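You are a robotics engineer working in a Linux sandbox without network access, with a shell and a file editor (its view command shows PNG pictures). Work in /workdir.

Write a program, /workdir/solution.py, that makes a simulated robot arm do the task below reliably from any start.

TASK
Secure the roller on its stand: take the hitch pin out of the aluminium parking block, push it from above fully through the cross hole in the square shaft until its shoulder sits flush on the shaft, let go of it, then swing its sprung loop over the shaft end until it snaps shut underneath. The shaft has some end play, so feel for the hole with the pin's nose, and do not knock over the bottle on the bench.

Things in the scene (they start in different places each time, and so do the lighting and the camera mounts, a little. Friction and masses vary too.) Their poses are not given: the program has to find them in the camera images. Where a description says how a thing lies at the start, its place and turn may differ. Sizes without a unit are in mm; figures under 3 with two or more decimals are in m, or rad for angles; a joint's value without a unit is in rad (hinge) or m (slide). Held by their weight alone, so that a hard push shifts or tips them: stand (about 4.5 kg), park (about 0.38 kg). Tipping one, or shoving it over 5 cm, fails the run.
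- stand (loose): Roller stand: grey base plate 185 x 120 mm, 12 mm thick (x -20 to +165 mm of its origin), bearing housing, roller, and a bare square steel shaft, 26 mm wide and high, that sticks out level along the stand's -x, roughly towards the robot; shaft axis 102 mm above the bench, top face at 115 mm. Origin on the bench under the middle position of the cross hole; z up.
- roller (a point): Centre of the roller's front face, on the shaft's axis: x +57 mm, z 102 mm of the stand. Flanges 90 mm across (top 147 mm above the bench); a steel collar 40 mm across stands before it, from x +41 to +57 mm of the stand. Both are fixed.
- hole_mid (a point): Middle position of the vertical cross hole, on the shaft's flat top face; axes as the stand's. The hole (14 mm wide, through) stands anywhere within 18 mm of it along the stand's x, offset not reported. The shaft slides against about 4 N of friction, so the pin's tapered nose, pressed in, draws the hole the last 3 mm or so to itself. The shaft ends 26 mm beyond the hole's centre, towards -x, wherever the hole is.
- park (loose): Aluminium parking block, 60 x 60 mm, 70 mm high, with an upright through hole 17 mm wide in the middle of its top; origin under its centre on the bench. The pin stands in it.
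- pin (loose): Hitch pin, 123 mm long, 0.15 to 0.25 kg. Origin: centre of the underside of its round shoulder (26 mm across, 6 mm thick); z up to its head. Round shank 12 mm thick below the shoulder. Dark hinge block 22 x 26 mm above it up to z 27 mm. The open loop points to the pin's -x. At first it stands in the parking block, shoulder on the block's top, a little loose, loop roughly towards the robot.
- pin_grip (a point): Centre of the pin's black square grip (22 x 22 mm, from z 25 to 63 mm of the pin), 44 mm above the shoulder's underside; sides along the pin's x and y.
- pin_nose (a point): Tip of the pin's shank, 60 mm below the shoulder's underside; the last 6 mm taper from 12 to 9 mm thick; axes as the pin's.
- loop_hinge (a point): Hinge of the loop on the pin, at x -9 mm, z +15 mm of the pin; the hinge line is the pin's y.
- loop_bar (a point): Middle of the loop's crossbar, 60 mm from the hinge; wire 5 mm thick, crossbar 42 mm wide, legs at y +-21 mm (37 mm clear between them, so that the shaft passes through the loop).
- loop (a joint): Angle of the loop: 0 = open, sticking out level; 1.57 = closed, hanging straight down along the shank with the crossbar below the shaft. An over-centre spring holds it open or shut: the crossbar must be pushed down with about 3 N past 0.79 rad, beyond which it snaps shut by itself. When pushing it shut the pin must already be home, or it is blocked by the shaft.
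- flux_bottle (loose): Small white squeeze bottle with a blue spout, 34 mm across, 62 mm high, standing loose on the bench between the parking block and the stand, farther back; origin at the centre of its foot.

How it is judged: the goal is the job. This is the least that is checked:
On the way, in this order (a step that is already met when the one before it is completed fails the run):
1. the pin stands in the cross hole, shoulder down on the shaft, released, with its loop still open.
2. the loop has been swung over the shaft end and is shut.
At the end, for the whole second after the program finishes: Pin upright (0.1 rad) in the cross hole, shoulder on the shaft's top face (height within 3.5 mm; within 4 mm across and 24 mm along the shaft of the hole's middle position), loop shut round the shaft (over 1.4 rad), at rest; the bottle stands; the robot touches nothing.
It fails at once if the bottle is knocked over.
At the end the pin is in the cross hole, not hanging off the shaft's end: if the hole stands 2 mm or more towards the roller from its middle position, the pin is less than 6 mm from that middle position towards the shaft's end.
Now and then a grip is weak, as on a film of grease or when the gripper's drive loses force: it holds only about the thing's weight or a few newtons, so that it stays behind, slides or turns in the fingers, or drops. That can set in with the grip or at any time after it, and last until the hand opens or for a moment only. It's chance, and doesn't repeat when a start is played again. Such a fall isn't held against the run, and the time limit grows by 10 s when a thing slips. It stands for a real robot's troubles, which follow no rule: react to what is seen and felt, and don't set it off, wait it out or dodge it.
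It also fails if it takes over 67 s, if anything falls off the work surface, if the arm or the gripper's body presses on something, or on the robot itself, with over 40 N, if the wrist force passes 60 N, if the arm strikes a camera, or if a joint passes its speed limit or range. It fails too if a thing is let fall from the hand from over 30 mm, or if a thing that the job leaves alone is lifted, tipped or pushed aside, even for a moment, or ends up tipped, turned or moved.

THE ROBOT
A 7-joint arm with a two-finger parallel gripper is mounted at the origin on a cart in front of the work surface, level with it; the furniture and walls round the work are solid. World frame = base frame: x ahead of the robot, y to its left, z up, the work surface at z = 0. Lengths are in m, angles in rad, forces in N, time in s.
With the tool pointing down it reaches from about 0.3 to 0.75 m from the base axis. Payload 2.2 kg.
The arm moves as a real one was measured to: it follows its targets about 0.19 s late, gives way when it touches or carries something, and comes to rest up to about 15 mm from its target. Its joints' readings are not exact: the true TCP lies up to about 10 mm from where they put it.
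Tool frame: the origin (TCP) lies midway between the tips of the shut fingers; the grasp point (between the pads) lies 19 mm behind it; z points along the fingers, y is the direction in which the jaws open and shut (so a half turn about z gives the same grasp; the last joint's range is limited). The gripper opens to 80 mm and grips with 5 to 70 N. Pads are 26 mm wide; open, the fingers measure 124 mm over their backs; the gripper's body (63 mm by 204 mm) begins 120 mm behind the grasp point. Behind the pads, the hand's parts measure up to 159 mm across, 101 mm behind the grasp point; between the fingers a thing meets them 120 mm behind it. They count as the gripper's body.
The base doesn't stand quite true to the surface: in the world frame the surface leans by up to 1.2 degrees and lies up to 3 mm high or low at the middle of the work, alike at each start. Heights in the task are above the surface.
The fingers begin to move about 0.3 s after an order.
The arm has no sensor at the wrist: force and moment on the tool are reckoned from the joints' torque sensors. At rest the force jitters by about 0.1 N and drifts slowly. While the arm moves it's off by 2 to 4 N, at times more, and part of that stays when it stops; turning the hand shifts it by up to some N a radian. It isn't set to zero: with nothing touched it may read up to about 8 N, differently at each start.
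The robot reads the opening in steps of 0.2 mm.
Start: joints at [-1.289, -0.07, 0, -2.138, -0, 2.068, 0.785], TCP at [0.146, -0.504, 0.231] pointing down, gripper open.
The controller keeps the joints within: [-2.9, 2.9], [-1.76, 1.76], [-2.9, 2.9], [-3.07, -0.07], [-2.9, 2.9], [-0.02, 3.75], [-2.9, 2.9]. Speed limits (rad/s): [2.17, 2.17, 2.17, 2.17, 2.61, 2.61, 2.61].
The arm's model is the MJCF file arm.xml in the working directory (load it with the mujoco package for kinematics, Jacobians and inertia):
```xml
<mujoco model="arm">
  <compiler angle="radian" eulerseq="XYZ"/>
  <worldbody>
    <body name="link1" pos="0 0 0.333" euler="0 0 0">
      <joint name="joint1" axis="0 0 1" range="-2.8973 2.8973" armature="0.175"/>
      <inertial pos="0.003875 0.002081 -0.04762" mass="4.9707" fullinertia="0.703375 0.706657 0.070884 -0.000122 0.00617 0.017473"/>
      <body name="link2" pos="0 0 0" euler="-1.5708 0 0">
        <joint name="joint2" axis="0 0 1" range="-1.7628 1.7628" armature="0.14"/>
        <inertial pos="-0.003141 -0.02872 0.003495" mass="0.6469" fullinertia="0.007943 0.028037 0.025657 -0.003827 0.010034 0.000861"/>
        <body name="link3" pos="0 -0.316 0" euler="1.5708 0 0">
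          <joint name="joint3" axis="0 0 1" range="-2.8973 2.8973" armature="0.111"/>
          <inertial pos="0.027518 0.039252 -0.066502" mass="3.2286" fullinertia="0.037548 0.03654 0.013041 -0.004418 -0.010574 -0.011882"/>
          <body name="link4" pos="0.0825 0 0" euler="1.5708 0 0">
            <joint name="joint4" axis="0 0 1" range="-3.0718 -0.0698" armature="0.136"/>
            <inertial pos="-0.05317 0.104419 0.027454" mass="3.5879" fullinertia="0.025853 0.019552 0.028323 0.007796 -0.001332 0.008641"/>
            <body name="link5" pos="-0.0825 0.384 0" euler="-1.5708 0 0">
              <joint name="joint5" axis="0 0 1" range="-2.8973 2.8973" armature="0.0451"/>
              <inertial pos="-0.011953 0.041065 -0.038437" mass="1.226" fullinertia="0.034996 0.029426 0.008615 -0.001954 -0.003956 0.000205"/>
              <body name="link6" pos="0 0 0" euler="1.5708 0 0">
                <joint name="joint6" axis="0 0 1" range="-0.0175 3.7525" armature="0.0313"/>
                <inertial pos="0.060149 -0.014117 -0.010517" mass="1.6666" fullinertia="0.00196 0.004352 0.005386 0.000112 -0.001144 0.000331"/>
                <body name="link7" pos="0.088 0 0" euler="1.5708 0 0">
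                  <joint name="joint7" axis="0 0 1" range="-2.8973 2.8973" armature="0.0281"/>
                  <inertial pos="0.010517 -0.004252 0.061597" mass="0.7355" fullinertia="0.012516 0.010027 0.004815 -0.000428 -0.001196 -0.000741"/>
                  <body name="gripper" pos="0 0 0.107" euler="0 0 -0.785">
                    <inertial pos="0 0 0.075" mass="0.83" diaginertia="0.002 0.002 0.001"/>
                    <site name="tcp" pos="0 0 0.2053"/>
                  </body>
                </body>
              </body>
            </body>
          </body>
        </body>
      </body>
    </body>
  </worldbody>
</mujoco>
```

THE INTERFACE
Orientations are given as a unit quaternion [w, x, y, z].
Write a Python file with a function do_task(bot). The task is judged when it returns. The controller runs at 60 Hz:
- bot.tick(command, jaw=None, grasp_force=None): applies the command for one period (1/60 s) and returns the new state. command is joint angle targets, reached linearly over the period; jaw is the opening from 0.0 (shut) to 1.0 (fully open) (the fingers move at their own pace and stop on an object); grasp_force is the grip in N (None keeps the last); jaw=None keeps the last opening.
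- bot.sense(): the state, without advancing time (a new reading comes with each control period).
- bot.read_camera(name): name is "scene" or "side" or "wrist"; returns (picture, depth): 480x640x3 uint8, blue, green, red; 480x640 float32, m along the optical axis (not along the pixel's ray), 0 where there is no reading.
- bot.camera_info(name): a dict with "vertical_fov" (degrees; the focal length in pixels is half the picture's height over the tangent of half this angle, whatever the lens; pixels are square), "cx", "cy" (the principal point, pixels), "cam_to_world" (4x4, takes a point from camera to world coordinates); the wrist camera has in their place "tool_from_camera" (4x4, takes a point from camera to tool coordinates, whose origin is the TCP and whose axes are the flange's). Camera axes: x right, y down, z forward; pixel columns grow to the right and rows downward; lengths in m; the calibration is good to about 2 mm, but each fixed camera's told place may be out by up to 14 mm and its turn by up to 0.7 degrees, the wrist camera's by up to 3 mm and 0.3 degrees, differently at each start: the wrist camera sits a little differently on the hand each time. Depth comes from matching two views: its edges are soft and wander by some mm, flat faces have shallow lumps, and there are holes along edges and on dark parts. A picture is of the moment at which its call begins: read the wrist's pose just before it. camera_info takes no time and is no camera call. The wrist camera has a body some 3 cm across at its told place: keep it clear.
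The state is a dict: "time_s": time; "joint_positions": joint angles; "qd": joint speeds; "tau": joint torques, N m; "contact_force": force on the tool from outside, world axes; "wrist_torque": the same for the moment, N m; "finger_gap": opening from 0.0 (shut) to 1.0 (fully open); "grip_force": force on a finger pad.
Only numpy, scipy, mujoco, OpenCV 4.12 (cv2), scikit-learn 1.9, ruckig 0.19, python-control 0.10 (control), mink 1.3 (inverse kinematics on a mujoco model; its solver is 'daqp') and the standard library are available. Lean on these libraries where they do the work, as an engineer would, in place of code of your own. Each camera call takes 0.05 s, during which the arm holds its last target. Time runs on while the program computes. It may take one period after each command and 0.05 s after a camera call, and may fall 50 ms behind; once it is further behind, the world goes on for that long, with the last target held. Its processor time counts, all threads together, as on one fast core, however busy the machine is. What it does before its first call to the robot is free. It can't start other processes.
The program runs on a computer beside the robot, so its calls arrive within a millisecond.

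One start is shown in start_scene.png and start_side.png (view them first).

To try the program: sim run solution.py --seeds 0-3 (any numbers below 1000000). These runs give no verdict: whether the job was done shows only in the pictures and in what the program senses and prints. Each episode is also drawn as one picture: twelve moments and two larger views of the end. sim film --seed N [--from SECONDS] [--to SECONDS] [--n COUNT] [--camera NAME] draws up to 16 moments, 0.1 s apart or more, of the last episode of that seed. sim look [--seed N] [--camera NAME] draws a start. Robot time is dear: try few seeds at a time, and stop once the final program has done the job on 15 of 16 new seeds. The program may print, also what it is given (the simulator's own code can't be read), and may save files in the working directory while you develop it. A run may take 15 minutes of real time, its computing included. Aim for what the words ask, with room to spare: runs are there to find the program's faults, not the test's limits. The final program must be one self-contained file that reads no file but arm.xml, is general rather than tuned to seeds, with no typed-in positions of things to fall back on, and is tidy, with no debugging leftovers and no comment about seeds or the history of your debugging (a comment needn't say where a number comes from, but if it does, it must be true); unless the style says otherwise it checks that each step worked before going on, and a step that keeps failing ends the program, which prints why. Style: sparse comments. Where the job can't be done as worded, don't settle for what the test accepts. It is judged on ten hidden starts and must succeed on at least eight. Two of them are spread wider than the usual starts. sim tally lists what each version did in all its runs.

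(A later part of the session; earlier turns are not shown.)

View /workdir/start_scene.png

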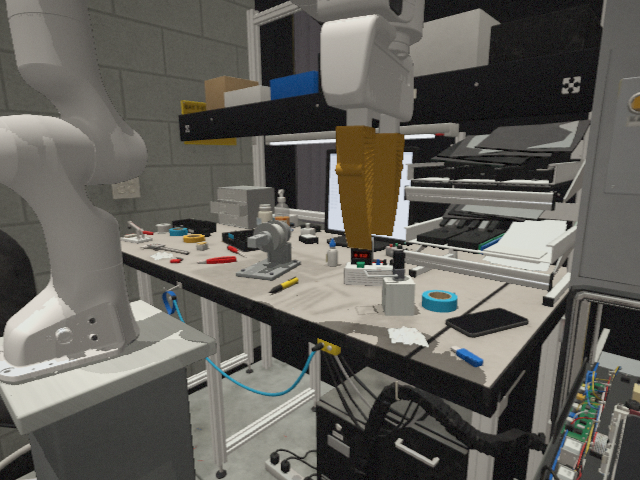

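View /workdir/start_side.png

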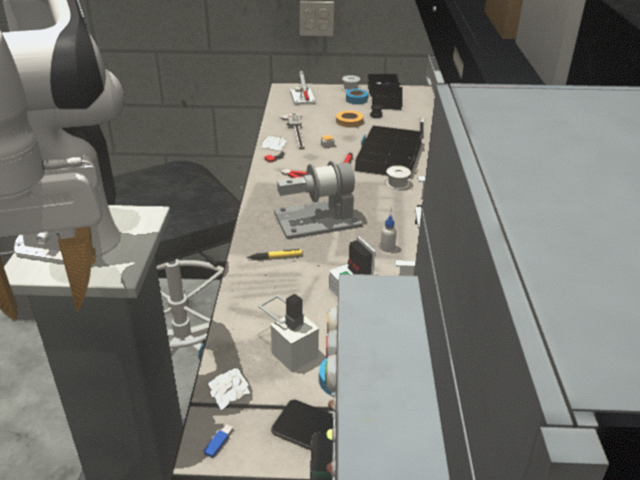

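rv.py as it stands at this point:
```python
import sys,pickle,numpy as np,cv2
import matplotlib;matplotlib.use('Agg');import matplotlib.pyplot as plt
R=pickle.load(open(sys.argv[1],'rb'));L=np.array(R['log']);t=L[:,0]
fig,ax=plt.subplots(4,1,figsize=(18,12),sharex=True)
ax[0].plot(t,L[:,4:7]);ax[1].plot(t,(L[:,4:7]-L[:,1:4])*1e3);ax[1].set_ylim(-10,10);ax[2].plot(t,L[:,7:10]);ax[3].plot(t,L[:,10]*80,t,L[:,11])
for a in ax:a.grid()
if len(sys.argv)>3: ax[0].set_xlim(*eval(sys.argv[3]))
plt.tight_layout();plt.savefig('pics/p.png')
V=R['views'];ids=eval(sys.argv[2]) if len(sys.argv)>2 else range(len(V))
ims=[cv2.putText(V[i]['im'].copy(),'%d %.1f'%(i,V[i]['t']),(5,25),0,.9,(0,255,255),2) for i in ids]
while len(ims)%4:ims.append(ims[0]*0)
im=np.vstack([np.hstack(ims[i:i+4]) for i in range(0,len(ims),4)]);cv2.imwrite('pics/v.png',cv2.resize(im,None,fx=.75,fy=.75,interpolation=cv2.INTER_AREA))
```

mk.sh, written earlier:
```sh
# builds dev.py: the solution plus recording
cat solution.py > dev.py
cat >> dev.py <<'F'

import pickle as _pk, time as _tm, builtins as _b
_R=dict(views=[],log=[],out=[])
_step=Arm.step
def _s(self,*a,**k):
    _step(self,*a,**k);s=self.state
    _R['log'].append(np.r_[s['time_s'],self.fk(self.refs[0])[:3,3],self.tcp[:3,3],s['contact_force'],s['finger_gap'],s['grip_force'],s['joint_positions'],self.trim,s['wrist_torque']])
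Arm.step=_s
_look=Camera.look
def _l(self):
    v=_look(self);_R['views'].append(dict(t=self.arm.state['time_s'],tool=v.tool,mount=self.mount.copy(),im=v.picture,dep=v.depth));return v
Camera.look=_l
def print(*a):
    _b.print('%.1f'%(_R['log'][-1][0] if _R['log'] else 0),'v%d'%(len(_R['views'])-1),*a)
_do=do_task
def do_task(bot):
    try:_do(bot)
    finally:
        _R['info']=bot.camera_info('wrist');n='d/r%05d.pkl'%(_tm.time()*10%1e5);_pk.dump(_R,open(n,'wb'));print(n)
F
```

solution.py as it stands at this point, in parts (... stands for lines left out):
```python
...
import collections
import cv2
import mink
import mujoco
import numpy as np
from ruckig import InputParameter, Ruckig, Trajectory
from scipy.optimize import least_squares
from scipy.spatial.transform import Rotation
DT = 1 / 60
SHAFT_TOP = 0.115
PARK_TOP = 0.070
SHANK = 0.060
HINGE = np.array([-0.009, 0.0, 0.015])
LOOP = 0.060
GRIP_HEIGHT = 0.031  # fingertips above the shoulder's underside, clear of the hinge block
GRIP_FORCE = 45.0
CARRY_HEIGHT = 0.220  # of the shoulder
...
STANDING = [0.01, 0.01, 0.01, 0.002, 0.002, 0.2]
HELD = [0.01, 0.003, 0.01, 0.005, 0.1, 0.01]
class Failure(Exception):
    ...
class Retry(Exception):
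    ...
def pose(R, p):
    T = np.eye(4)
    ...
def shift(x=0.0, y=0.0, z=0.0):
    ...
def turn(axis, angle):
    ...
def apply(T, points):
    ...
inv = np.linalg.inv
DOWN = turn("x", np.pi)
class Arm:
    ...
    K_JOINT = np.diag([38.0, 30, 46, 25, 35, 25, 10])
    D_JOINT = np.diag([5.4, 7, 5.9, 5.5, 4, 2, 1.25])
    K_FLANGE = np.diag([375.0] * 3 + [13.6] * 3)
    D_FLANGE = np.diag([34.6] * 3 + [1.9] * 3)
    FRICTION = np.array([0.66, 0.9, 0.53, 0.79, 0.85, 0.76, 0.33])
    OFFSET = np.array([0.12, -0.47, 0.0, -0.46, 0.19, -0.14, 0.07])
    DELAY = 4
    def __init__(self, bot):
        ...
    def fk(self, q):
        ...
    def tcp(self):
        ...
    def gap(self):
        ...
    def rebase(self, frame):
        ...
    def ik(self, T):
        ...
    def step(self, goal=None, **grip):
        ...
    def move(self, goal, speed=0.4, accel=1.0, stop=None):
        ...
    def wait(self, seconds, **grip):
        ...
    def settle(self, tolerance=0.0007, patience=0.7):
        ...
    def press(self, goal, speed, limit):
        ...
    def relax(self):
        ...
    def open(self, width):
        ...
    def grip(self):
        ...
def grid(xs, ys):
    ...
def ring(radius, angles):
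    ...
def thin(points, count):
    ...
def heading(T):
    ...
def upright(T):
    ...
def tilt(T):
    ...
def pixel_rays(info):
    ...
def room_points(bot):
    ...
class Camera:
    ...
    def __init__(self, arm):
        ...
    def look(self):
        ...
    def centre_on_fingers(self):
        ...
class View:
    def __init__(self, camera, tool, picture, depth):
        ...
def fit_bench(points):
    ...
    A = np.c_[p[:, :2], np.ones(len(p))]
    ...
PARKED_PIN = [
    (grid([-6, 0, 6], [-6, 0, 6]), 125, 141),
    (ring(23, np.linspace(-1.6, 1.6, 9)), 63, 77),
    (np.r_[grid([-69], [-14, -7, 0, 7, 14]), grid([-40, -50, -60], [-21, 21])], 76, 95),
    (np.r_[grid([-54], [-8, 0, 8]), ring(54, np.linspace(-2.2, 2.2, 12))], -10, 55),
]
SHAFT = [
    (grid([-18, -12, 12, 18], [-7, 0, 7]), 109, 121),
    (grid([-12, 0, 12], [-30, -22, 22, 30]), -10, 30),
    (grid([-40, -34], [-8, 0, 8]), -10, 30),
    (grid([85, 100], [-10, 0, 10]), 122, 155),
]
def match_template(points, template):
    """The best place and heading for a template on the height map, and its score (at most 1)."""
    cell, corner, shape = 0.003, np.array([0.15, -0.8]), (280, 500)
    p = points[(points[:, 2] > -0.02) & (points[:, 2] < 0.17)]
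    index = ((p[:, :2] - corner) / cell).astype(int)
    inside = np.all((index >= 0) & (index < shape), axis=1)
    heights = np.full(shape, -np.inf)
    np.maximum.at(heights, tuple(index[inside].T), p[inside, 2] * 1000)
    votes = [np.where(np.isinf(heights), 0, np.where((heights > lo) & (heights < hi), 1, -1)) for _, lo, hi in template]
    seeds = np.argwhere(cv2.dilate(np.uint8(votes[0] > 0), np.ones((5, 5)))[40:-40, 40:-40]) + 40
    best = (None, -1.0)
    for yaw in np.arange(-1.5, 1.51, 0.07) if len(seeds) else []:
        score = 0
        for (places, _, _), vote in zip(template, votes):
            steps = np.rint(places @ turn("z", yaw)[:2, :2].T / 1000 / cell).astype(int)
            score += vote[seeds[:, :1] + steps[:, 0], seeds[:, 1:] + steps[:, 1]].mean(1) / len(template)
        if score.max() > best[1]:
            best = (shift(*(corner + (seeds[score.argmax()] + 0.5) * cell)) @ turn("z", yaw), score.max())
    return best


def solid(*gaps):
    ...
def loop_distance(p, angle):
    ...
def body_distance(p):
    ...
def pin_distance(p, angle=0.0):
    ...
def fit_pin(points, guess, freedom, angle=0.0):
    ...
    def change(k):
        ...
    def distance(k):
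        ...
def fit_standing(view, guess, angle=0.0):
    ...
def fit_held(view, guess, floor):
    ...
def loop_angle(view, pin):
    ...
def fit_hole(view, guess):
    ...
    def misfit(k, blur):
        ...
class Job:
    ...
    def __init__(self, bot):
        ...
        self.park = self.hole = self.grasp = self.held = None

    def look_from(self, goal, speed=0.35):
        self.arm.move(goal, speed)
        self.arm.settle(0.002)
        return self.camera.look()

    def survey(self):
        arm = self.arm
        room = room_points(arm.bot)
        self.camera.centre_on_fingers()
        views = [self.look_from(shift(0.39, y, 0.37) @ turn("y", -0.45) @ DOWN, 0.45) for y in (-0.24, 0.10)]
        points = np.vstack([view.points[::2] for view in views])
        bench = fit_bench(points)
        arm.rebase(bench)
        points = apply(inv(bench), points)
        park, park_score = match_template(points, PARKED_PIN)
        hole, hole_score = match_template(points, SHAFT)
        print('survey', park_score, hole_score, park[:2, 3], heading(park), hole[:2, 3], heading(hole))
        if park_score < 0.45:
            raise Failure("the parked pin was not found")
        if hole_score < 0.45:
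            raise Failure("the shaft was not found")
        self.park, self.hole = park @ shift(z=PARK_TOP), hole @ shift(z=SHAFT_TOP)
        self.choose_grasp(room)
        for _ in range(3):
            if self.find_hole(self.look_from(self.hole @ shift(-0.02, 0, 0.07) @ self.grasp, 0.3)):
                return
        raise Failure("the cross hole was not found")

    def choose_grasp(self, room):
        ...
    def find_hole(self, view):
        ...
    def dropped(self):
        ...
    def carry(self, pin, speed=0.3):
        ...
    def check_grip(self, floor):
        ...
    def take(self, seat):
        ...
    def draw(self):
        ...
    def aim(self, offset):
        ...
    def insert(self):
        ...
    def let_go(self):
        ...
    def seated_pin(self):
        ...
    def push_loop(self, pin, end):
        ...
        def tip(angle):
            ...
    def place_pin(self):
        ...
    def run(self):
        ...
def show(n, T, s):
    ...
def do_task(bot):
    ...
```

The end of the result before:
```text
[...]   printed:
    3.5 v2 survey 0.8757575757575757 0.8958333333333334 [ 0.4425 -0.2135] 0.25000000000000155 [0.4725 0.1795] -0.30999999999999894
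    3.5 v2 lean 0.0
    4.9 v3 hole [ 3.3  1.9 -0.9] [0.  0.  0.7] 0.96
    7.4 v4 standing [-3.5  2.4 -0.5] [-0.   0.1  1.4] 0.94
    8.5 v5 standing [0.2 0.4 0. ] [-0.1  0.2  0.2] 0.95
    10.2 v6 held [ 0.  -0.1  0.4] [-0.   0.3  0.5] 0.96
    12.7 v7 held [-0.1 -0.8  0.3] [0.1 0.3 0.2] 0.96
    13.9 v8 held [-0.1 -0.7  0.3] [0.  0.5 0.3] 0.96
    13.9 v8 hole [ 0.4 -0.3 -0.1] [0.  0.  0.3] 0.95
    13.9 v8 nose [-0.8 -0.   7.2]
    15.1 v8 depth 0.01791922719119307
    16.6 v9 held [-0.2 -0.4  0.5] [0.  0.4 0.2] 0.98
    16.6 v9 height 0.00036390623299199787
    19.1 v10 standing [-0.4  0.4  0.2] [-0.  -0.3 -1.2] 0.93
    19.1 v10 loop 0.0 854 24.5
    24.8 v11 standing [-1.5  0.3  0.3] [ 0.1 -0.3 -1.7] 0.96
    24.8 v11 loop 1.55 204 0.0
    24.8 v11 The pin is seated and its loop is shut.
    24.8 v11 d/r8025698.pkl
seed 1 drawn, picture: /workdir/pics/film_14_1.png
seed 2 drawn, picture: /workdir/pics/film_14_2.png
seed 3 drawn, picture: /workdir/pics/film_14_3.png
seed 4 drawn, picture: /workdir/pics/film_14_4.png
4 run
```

```bash
cd /workdir; python rv.py d/r8032070.pkl "range(6,12)" "(8,20)"; sim run dev.py --seeds 5-12 > o.txt; grep -E "^seed.*ran|peaks|survey|lean|held|again|Stopped|seated|pkl|Error" o.txt
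```

View /workdir/pics/p.png

```text
seed 5: ran (26.48 s, 0.1 s of it while the program computed)
  peaks (forces smoothed over 0.04 s; joint_speed as a share of its limit): {'wrist_N': 7.46, 'joint_speed': 0.73}
    3.5 v2 survey 0.8833333333333333 0.9375 [ 0.5205 -0.3215] -0.7999999999999994 [0.4785 0.1585] -0.23999999999999888
    3.5 v2 lean 0.0
    10.4 v6 held [ 0.3 -1.2  0.2] [-0.  -0.5 -0.2] 0.95
    13.1 v7 held [ 0.4 -0.2  0.3] [-0.  -0.4 -0. ] 0.96
    14.3 v8 held [ 0.2 -0.3  0.3] [-0.  -0.4  0.1] 0.96
    16.9 v9 held [0.2 0.7 0.4] [ 0.1 -0.4 -0.2] 0.98
    25.1 v11 The pin is seated and its loop is shut.
    25.1 v11 d/r8100729.pkl
seed 6: ran (25.25 s, 0.13 s of it while the program computed)
  peaks (forces smoothed over 0.04 s; joint_speed as a share of its limit): {'wrist_N': 7.36, 'joint_speed': 0.73}
    3.5 v2 survey 0.9833333333333334 0.9583333333333334 [ 0.4935 -0.0395] 0.25000000000000155 [0.4965 0.1795] -0.029999999999998694
    3.5 v2 lean 0.0
    9.7 v6 held [ 0.1 -0.1  0.1] [-0.2  0.   0.4] 0.95
    11.8 v7 held [ 0.2 -0.5  0.1] [0.1 0.  0.1] 0.97
    12.9 v8 held [ 0.2 -0.7  0.2] [-0.1  0.   0.5] 0.96
    15.7 v9 held [0.1 0.2 0.2] [-0.1  0.   0.4] 0.95
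    23.9 v11 The pin is seated and its loop is shut.
    23.9 v11 d/r8099450.pkl
seed 7: ran (25.76 s, 0.09 s of it while the program computed)
  peaks (forces smoothed over 0.04 s; joint_speed as a share of its limit): {'wrist_N': 7.59, 'joint_speed': 0.73}
    3.5 v2 survey 0.8358585858585859 1.0 [ 0.4905 -0.2495] 0.25000000000000155 [0.4245 0.1225] -0.379999999999999
    3.5 v2 lean 0.0
    10.2 v6 held [-0.  -0.1  0.2] [-0.   0.3  0.3] 0.96
    12.7 v7 held [-0.  -0.7  0.3] [-0.   0.4 -0.3] 0.97
    13.6 v8 held [ 0.  -0.5  0.3] [-0.1  0.2 -0.2] 0.96
    16.3 v9 held [-0.2  0.3  0.4] [-0.1  0.5  0.1] 0.98
    24.4 v11 The pin is seated and its loop is shut.
    24.4 v11 d/r8101494.pkl
seed 8: ran (26.37 s, 0.12 s of it while the program computed)
  peaks (forces smoothed over 0.04 s; joint_speed as a share of its limit): {'wrist_N': 9.31, 'joint_speed': 0.73}
    3.5 v2 survey 1.0 1.0 [ 0.4485 -0.2165] -0.5199999999999991 [0.4575 0.1705] 0.3200000000000016
    3.5 v2 lean 0.0
    10.3 v6 held [ 0.2 -0.2  0.3] [-0.1 -0.5  0.2] 0.96
    12.8 v7 held [ 0.1 -0.4  0.3] [ 0.1 -0.2  0.5] 0.97
    14.0 v8 held [ 0.2 -0.2  0.3] [-0.1 -0.4  0.4] 0.96
    16.8 v9 held [ 0.1 -0.9  0.4] [ 0.1 -0.2 -0.1] 0.98
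    25.0 v11 The pin is seated and its loop is shut.
    25.0 v11 d/r8103360.pkl
seed 9: ran (25.25 s, 0.12 s of it while the program computed)
  peaks (forces smoothed over 0.04 s; joint_speed as a share of its limit): {'wrist_N': 7.29, 'joint_speed': 0.73}
    3.5 v2 survey 0.9833333333333334 1.0 [ 0.4875 -0.0635] -0.6599999999999993 [0.5055 0.1255] -0.029999999999998694
    3.5 v2 lean 0.0
    9.6 v6 held [0.2 0.1 0.2] [-0.1 -0.4  0.3] 0.96
    11.8 v7 held [ 0.  -0.   0.2] [-0.  -0.2  0.2] 0.96
    12.9 v8 held [ 0.2 -0.3  0.2] [ 0.  -0.2  0.1] 0.97
    15.7 v9 held [ 0.  -0.5  0.3] [-0.  -0.1  0.2] 0.98
    23.9 v11 The pin is seated and its loop is shut.
    23.9 v11 d/r8144079.pkl
seed 10: ran (26.26 s, 0.07 s of it while the program computed)
  peaks (forces smoothed over 0.04 s; joint_speed as a share of its limit): {'wrist_N': 7.4, 'joint_speed': 0.73}
    3.5 v2 survey 0.8535353535353535 1.0 [ 0.5115 -0.2435] -0.23999999999999888 [0.5415 0.1225] -0.379999999999999
    3.5 v2 lean 0.0
    10.4 v6 held [0.1 0.6 0.3] [ 0.1 -0.1  0.4] 0.96
    12.8 v7 held [ 0.2 -0.2  0.3] [-0.1 -0.2 -0.1] 0.96
    14.0 v8 held [ 0.1 -0.5  0.3] [ 0.1 -0.  -0. ] 0.96
    16.7 v9 held [-0.1  0.7  0.4] [-0.1  0.   0.7] 0.97
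    24.9 v11 The pin is seated and its loop is shut.
    24.9 v11 d/r8143673.pkl
seed 11: ran (26.16 s, 0.11 s of it while the program computed)
  peaks (forces smoothed over 0.04 s; joint_speed as a share of its limit): {'wrist_N': 9.95, 'joint_speed': 0.73}
    3.5 v2 survey 0.9833333333333334 0.5833333333333333 [ 0.4275 -0.1625] 0.7400000000000021 [0.4395 0.2185] -0.09999999999999874
    3.5 v2 lean 0.0
    10.1 v6 held [-0.1 -0.1  0.4] [-0.1  0.1  0.1] 0.96
    12.7 v7 held [-0.1 -0.5  0.4] [-0.2  0.1 -0.2] 0.97
    13.9 v8 held [-0.2 -0.5  0.3] [-0.3  0.1 -0. ] 0.96
    16.6 v9 held [-0.2 -0.6  0.5] [-0.   0.2 -0.6] 0.98
    24.8 v11 The pin is seated and its loop is shut.
    24.8 v11 d/r8146296.pkl
seed 12: ran (25.8 s, 0.13 s of it while the program computed)
  peaks (forces smoothed over 0.04 s; joint_speed as a share of its limit): {'wrist_N': 7.88, 'joint_speed': 0.73}
    3.5 v2 survey 0.9833333333333334 1.0 [ 0.5085 -0.0635] 0.6000000000000019 [0.4755 0.1225] -0.44999999999999907
    3.5 v2 lean 0.0
    10.2 v6 held [-0.   0.1  0.1] [-0.   0.2 -0.1] 0.95
    12.4 v7 held [-0.1  0.1  0.2] [-0.   0.4  0.2] 0.95
    13.6 v8 held [-0.  -0.1  0.2] [-0.1  0.3 -0.2] 0.96
    16.2 v9 held [-0.1  1.1  0.2] [-0.1  0.3 -0.2] 0.98
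    24.4 v11 The pin is seated and its loop is shut.
    24.4 v11 d/r8145796.pkl
```

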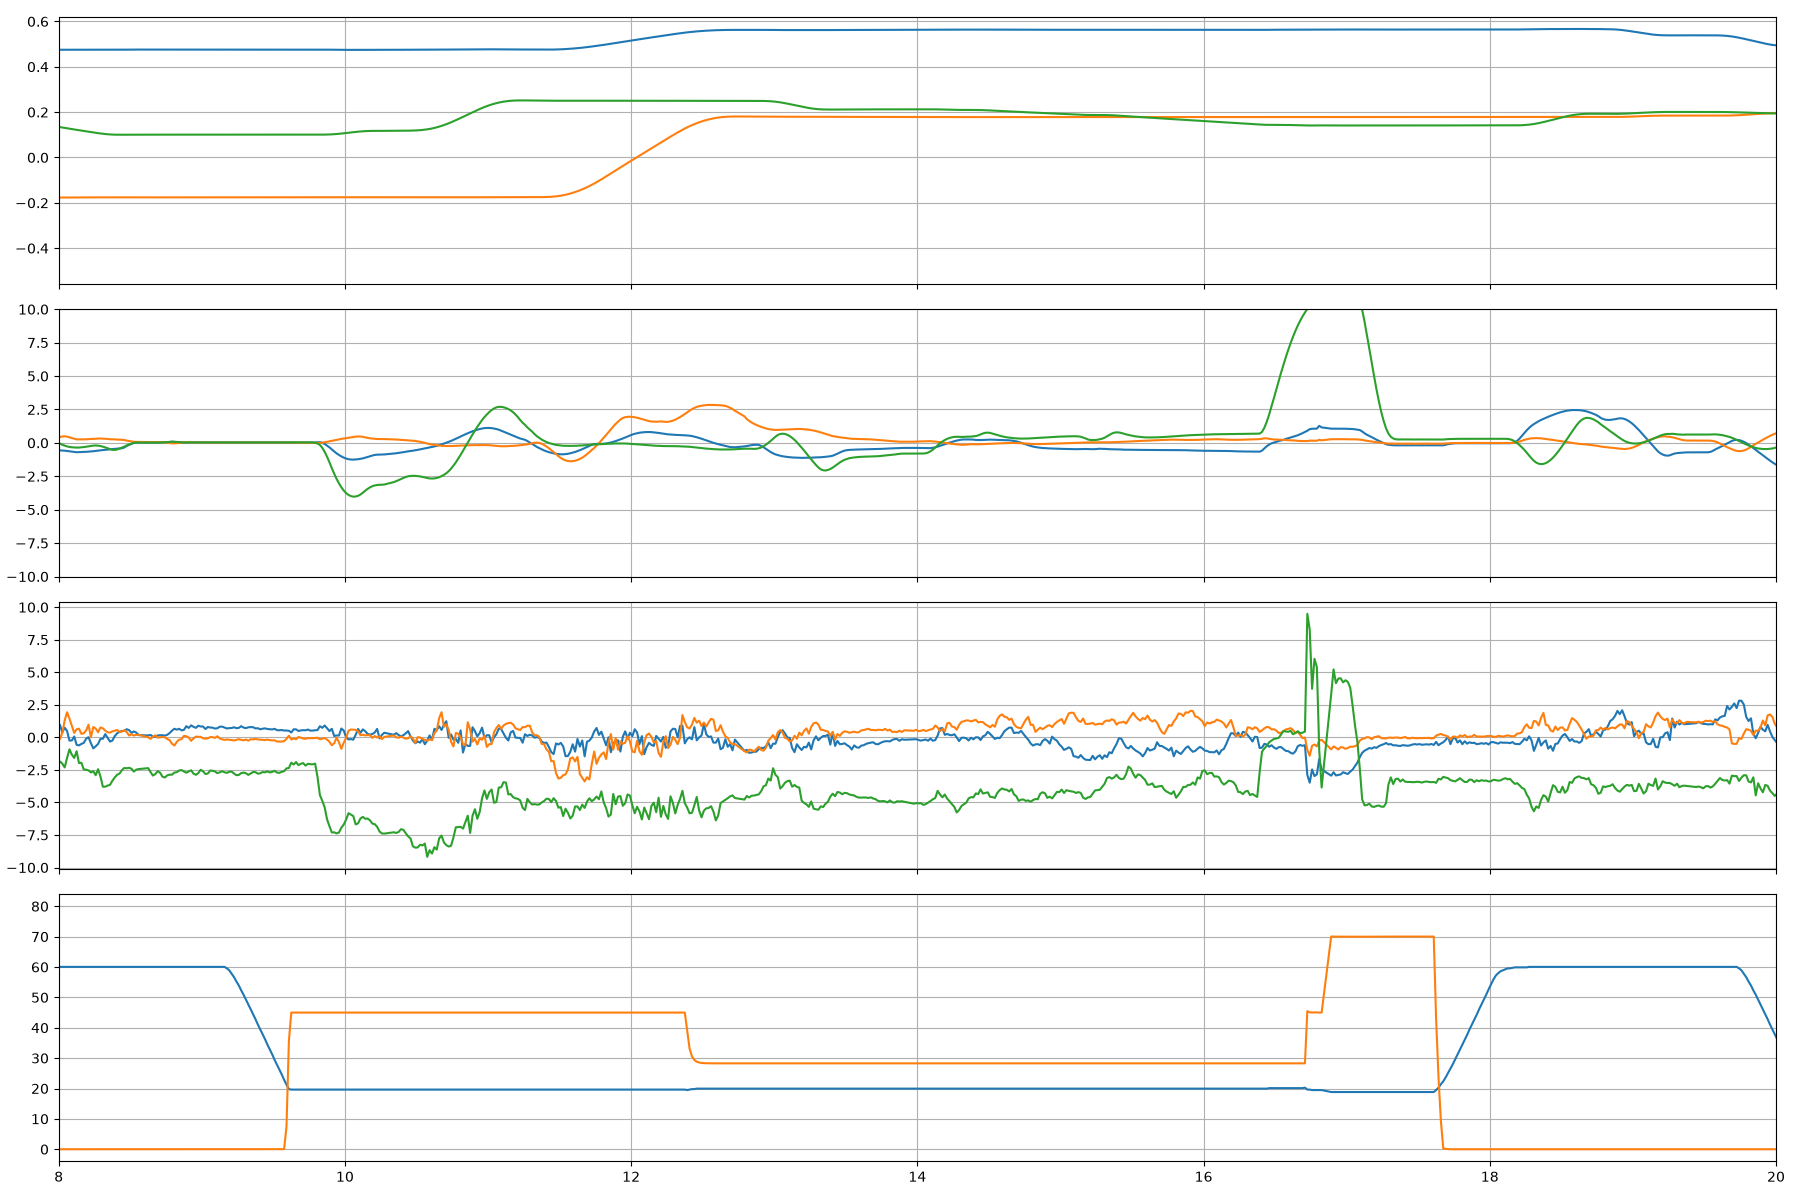

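```bash
cd /workdir; cat > gf.py <<'E'
import glob,pickle,numpy as np,sys
for f in sorted(glob.glob('d/r*.pkl')):
    if len(sys.argv)>1 and f not in open(sys.argv[1]).read():continue
    L=np.array(pickle.load(open(f,'rb'))['log']);g=L[:,11];h=(abs(L[:,10]*80-20)<3)&(g>0);h=h&np.roll(h,8)&np.roll(h,-8)
    w=h&(g<43)
    print(f,'held %.1f-%.1f'%(L[h,0][0],L[h,0][-1]),'min %.1f'%g[h].min(),L[w,0][[0,-1]].round(1) if w.any() else '')
E
python gf.py; python rv.py d/r8146296.pkl
```

View /workdir/pics/v.png

```text
d/r78035.pkl held 9.5-18.5 min 45.0 
d/r8022317.pkl held 9.2-16.3 min 45.0 
d/r8023853.pkl held 9.7-17.4 min 45.0 
d/r8025698.pkl held 9.6-17.2 min 45.0 
d/r8032070.pkl held 9.7-17.5 min 28.3 [12.4 16.7]
d/r8099450.pkl held 9.1-16.4 min 45.0 
d/r8100729.pkl held 9.8-17.6 min 45.0 
d/r8101494.pkl held 9.7-16.9 min 45.0 
d/r8103360.pkl held 9.8-17.5 min 45.0 
d/r8143673.pkl held 9.8-17.4 min 45.0 
d/r8144079.pkl held 9.1-16.4 min 45.0 
d/r8145796.pkl held 9.7-16.9 min 45.0 
d/r8146296.pkl held 9.6-17.3 min 45.0
```

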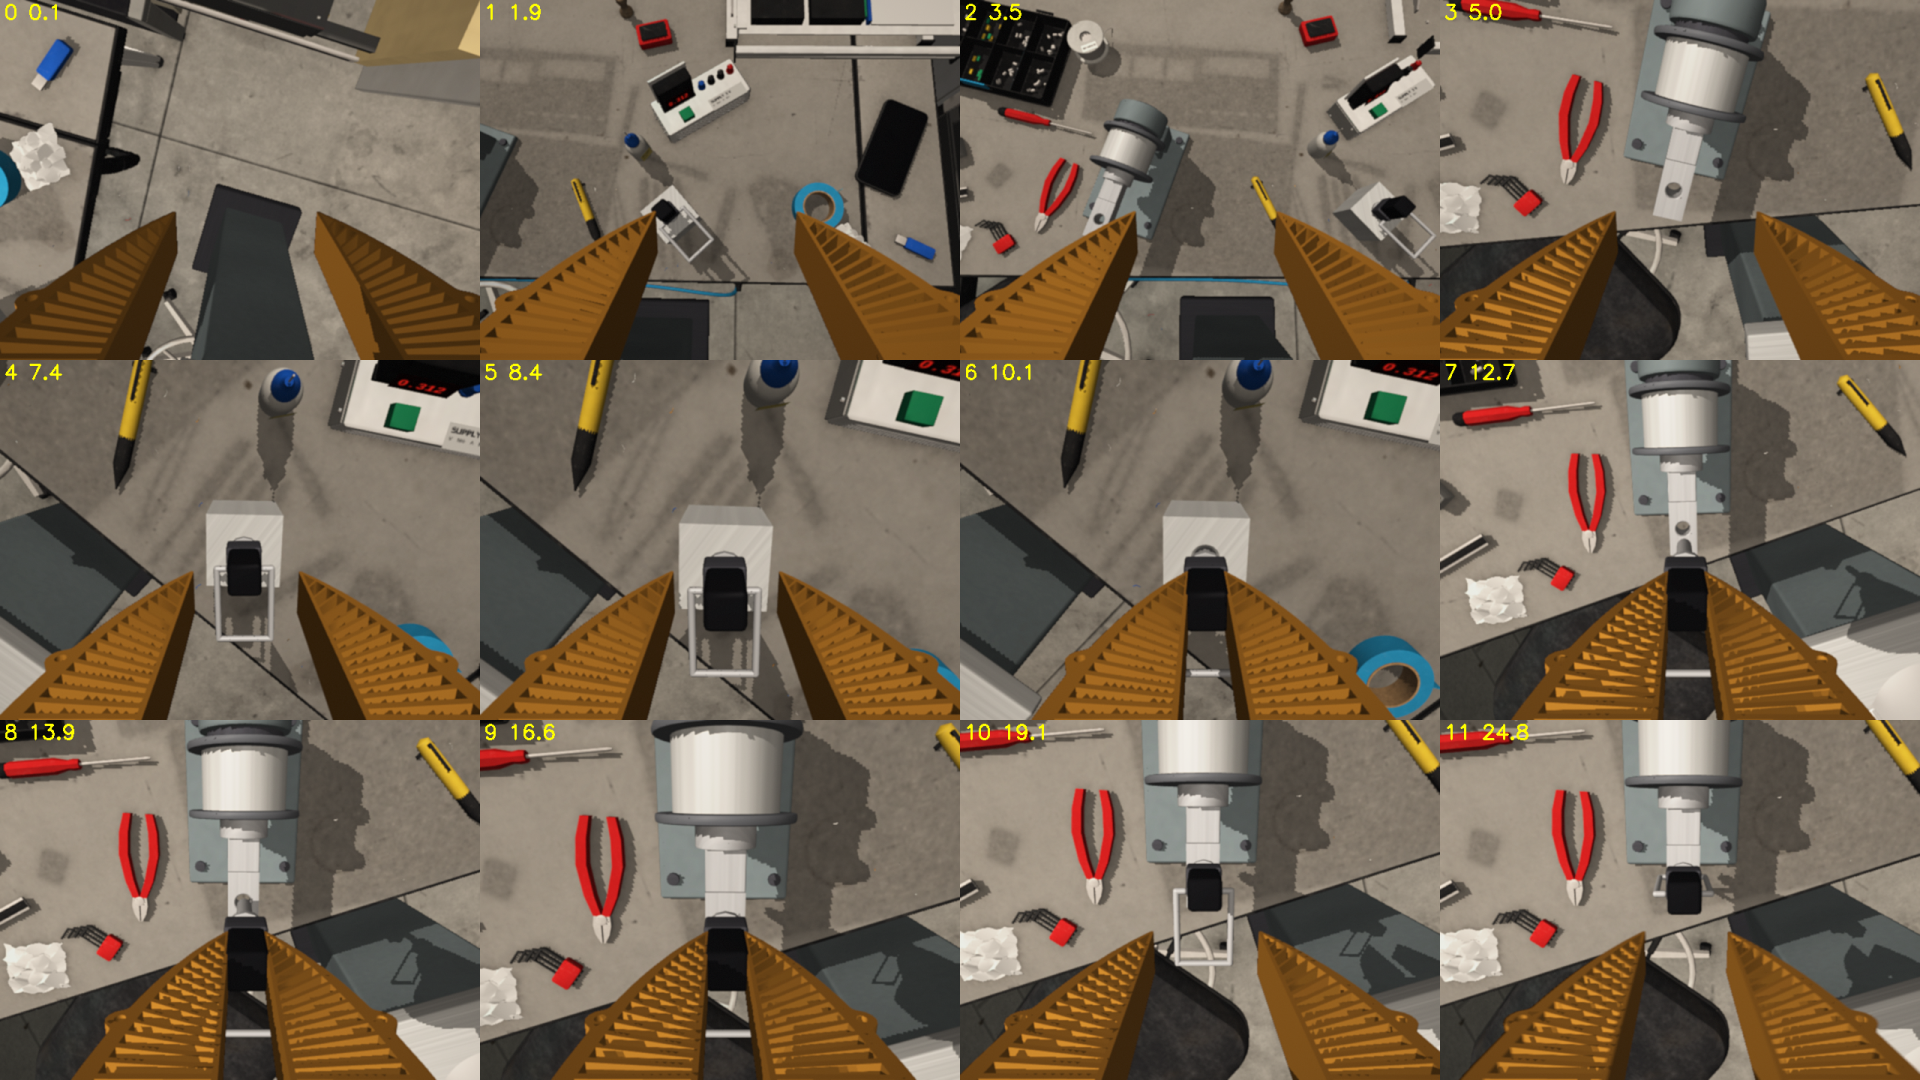

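```bash
cd /workdir; python - <<'E'
s=open('solution.py').read()
a=s.index("        views = [self.look_from(shift(0.39");b=s.index("        if park_score < 0.45")
s=s[:a]+'''        points = np.vstack([self.overlook(0.36, y).points[::2] for y in (-0.22, 0.12)])
        bench = fit_bench(points)
        arm.rebase(bench)
        points = apply(inv(bench), points)
        more = [(0.45, 0.18), (0.43, -0.06), (0.40, -0.32)]
        while True:
            park, park_score = match_template(points, PARKED_PIN)
            hole, hole_score = match_template(points, SHAFT)
            print('survey', park_score, hole_score, park[:2, 3], heading(park), hole[:2, 3], heading(hole))
            if min(park_score, hole_score) > 0.7 or not more:
                break
            points = np.vstack([points, self.overlook(*more.pop(0)).points[::2]])
'''+s[b:]
s=s.replace('''    def survey(self):''','''    def overlook(self, x, y):
        return self.look_from(shift(x, y, 0.40) @ turn("y", -0.42) @ DOWN, 0.4)

    def survey(self):''').replace("best = (None, -1.0)","best = (np.eye(4), -1.0)")
open('solution.py','w').write(s)
E
sh mk.sh
cat > inj.sh <<'E'
# usage: inj.sh name 'python' seeds
cat dev.py > t_$1.py; echo "$2" >> t_$1.py; sim run t_$1.py --seeds $3
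E
cat > drop.txt <<'E'
_c=Job.carry;_n=[0]
def _cc(self,pin,speed=.3):
    if speed==.4 and not _n[0]:
        _n[0]=1;self.arm.step(jaw=.32);st=self.arm.step;k=[0];T=int(abs(self.hole[0,3])*1e4)%20
        def s2(*a,**kw):
            k[0]+=1
            if k[0]==14: kw['jaw']=0.
            st(*a,**kw)
        self.arm.step=s2
    _c(self,pin,speed)
Job.carry=_cc
E
sed -i 's/_n\[0\]=1;self.arm.step(jaw=.32);/_n[0]=1;/; s/if k\[0\]==14: kw\[.jaw.\]=0./if k[0]==T+12: kw["jaw"]=.34\n            if k[0]==T+26: kw["jaw"]=0./' drop.txt
sh inj.sh drop "$(cat drop.txt)
def _ll(self):
    self.arm.open(.08);self.overlook(.38,0);raise Failure('x')
Job.let_go=_ll" 13-16 > o.txt;  grep -E "^seed.*ran|peaks|survey|lean|held|again|Stopped|seated|pkl|Error" o.txt
python - <<'E'
import re,pickle,cv2,numpy as np
I=[pickle.load(open(f,'rb'))['views'][-1]['im'] for f in re.findall(r'd/r\d+.pkl',open('o.txt').read())]
cv2.imwrite('pics/v.png',np.vstack([np.hstack(I[:2]),np.hstack(I[2:])]))
E
```

View /workdir/pics/v.png

```text
seed 13: ran (16.68 s, 0.08 s of it while the program computed)
  peaks (forces smoothed over 0.04 s; joint_speed as a share of its limit): {'wrist_N': 4.16, 'joint_speed': 0.74}
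    3.5 v2 survey 1.0 1.0 [ 0.5205 -0.0515] 0.46000000000000174 [0.5385 0.1585] -0.30999999999999894
    3.5 v2 lean 0.0
    9.9 v6 held [-0.1 -0.2  0.2] [0.1 0.3 0. ] 0.95
    12.0 v6 Trying again: the pin has left the fingers
    15.3 v7 Stopped: x
    15.3 v7 d/r8272842.pkl
seed 14: ran (14.17 s, 0.1 s of it while the program computed)
  peaks (forces smoothed over 0.04 s; joint_speed as a share of its limit): {'wrist_N': 2.0, 'joint_speed': 0.74}
    3.5 v2 survey 0.8277777777777778 1.0 [ 0.6015 -0.0515] 0.11000000000000144 [0.4845 0.1435] 0.11000000000000144
    3.5 v2 lean 0.0
    9.8 v6 held [  0.1  -0.1 -18.8] [-0.  -0.4  0.1] 0.98
    10.1 v6 Trying again: the pin slid in the fingers
    12.8 v7 Stopped: x
    12.8 v7 d/r8275778.pkl
seed 15: ran (16.4 s, 0.08 s of it while the program computed)
  peaks (forces smoothed over 0.04 s; joint_speed as a share of its limit): {'wrist_N': 4.28, 'joint_speed': 0.74}
    3.5 v2 survey 0.9555555555555555 1.0 [ 0.5325 -0.0545] 0.18000000000000146 [0.5415 0.1075] -0.30999999999999894
    3.5 v2 lean 0.0
    9.7 v6 held [0.2 0.3 0.1] [-0.  -0.  -0.1] 0.96
    11.7 v7 held [  0.1  -1.7 -36.4] [  0.2 -10.    0.1] 0.27
    11.7 v7 Trying again: the pin is not seen in the fingers
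    15.1 v8 Stopped: x
    15.1 v8 d/r8275680.pkl
seed 16: ran (16.36 s, 0.07 s of it while the program computed)
  peaks (forces smoothed over 0.04 s; joint_speed as a share of its limit): {'wrist_N': 5.7, 'joint_speed': 0.74}
    3.5 v2 survey 0.898989898989899 1.0 [ 0.4785 -0.2405] -0.7299999999999993 [0.4455 0.1705] -0.30999999999999894
    3.5 v2 lean 0.0
    10.2 v6 held [ 0.1 -0.4  0.3] [-0.1 -0.  -0.4] 0.95
    12.2 v6 Trying again: the pin has left the fingers
    15.0 v7 Stopped: x
    15.0 v7 d/r8273820.pkl
```

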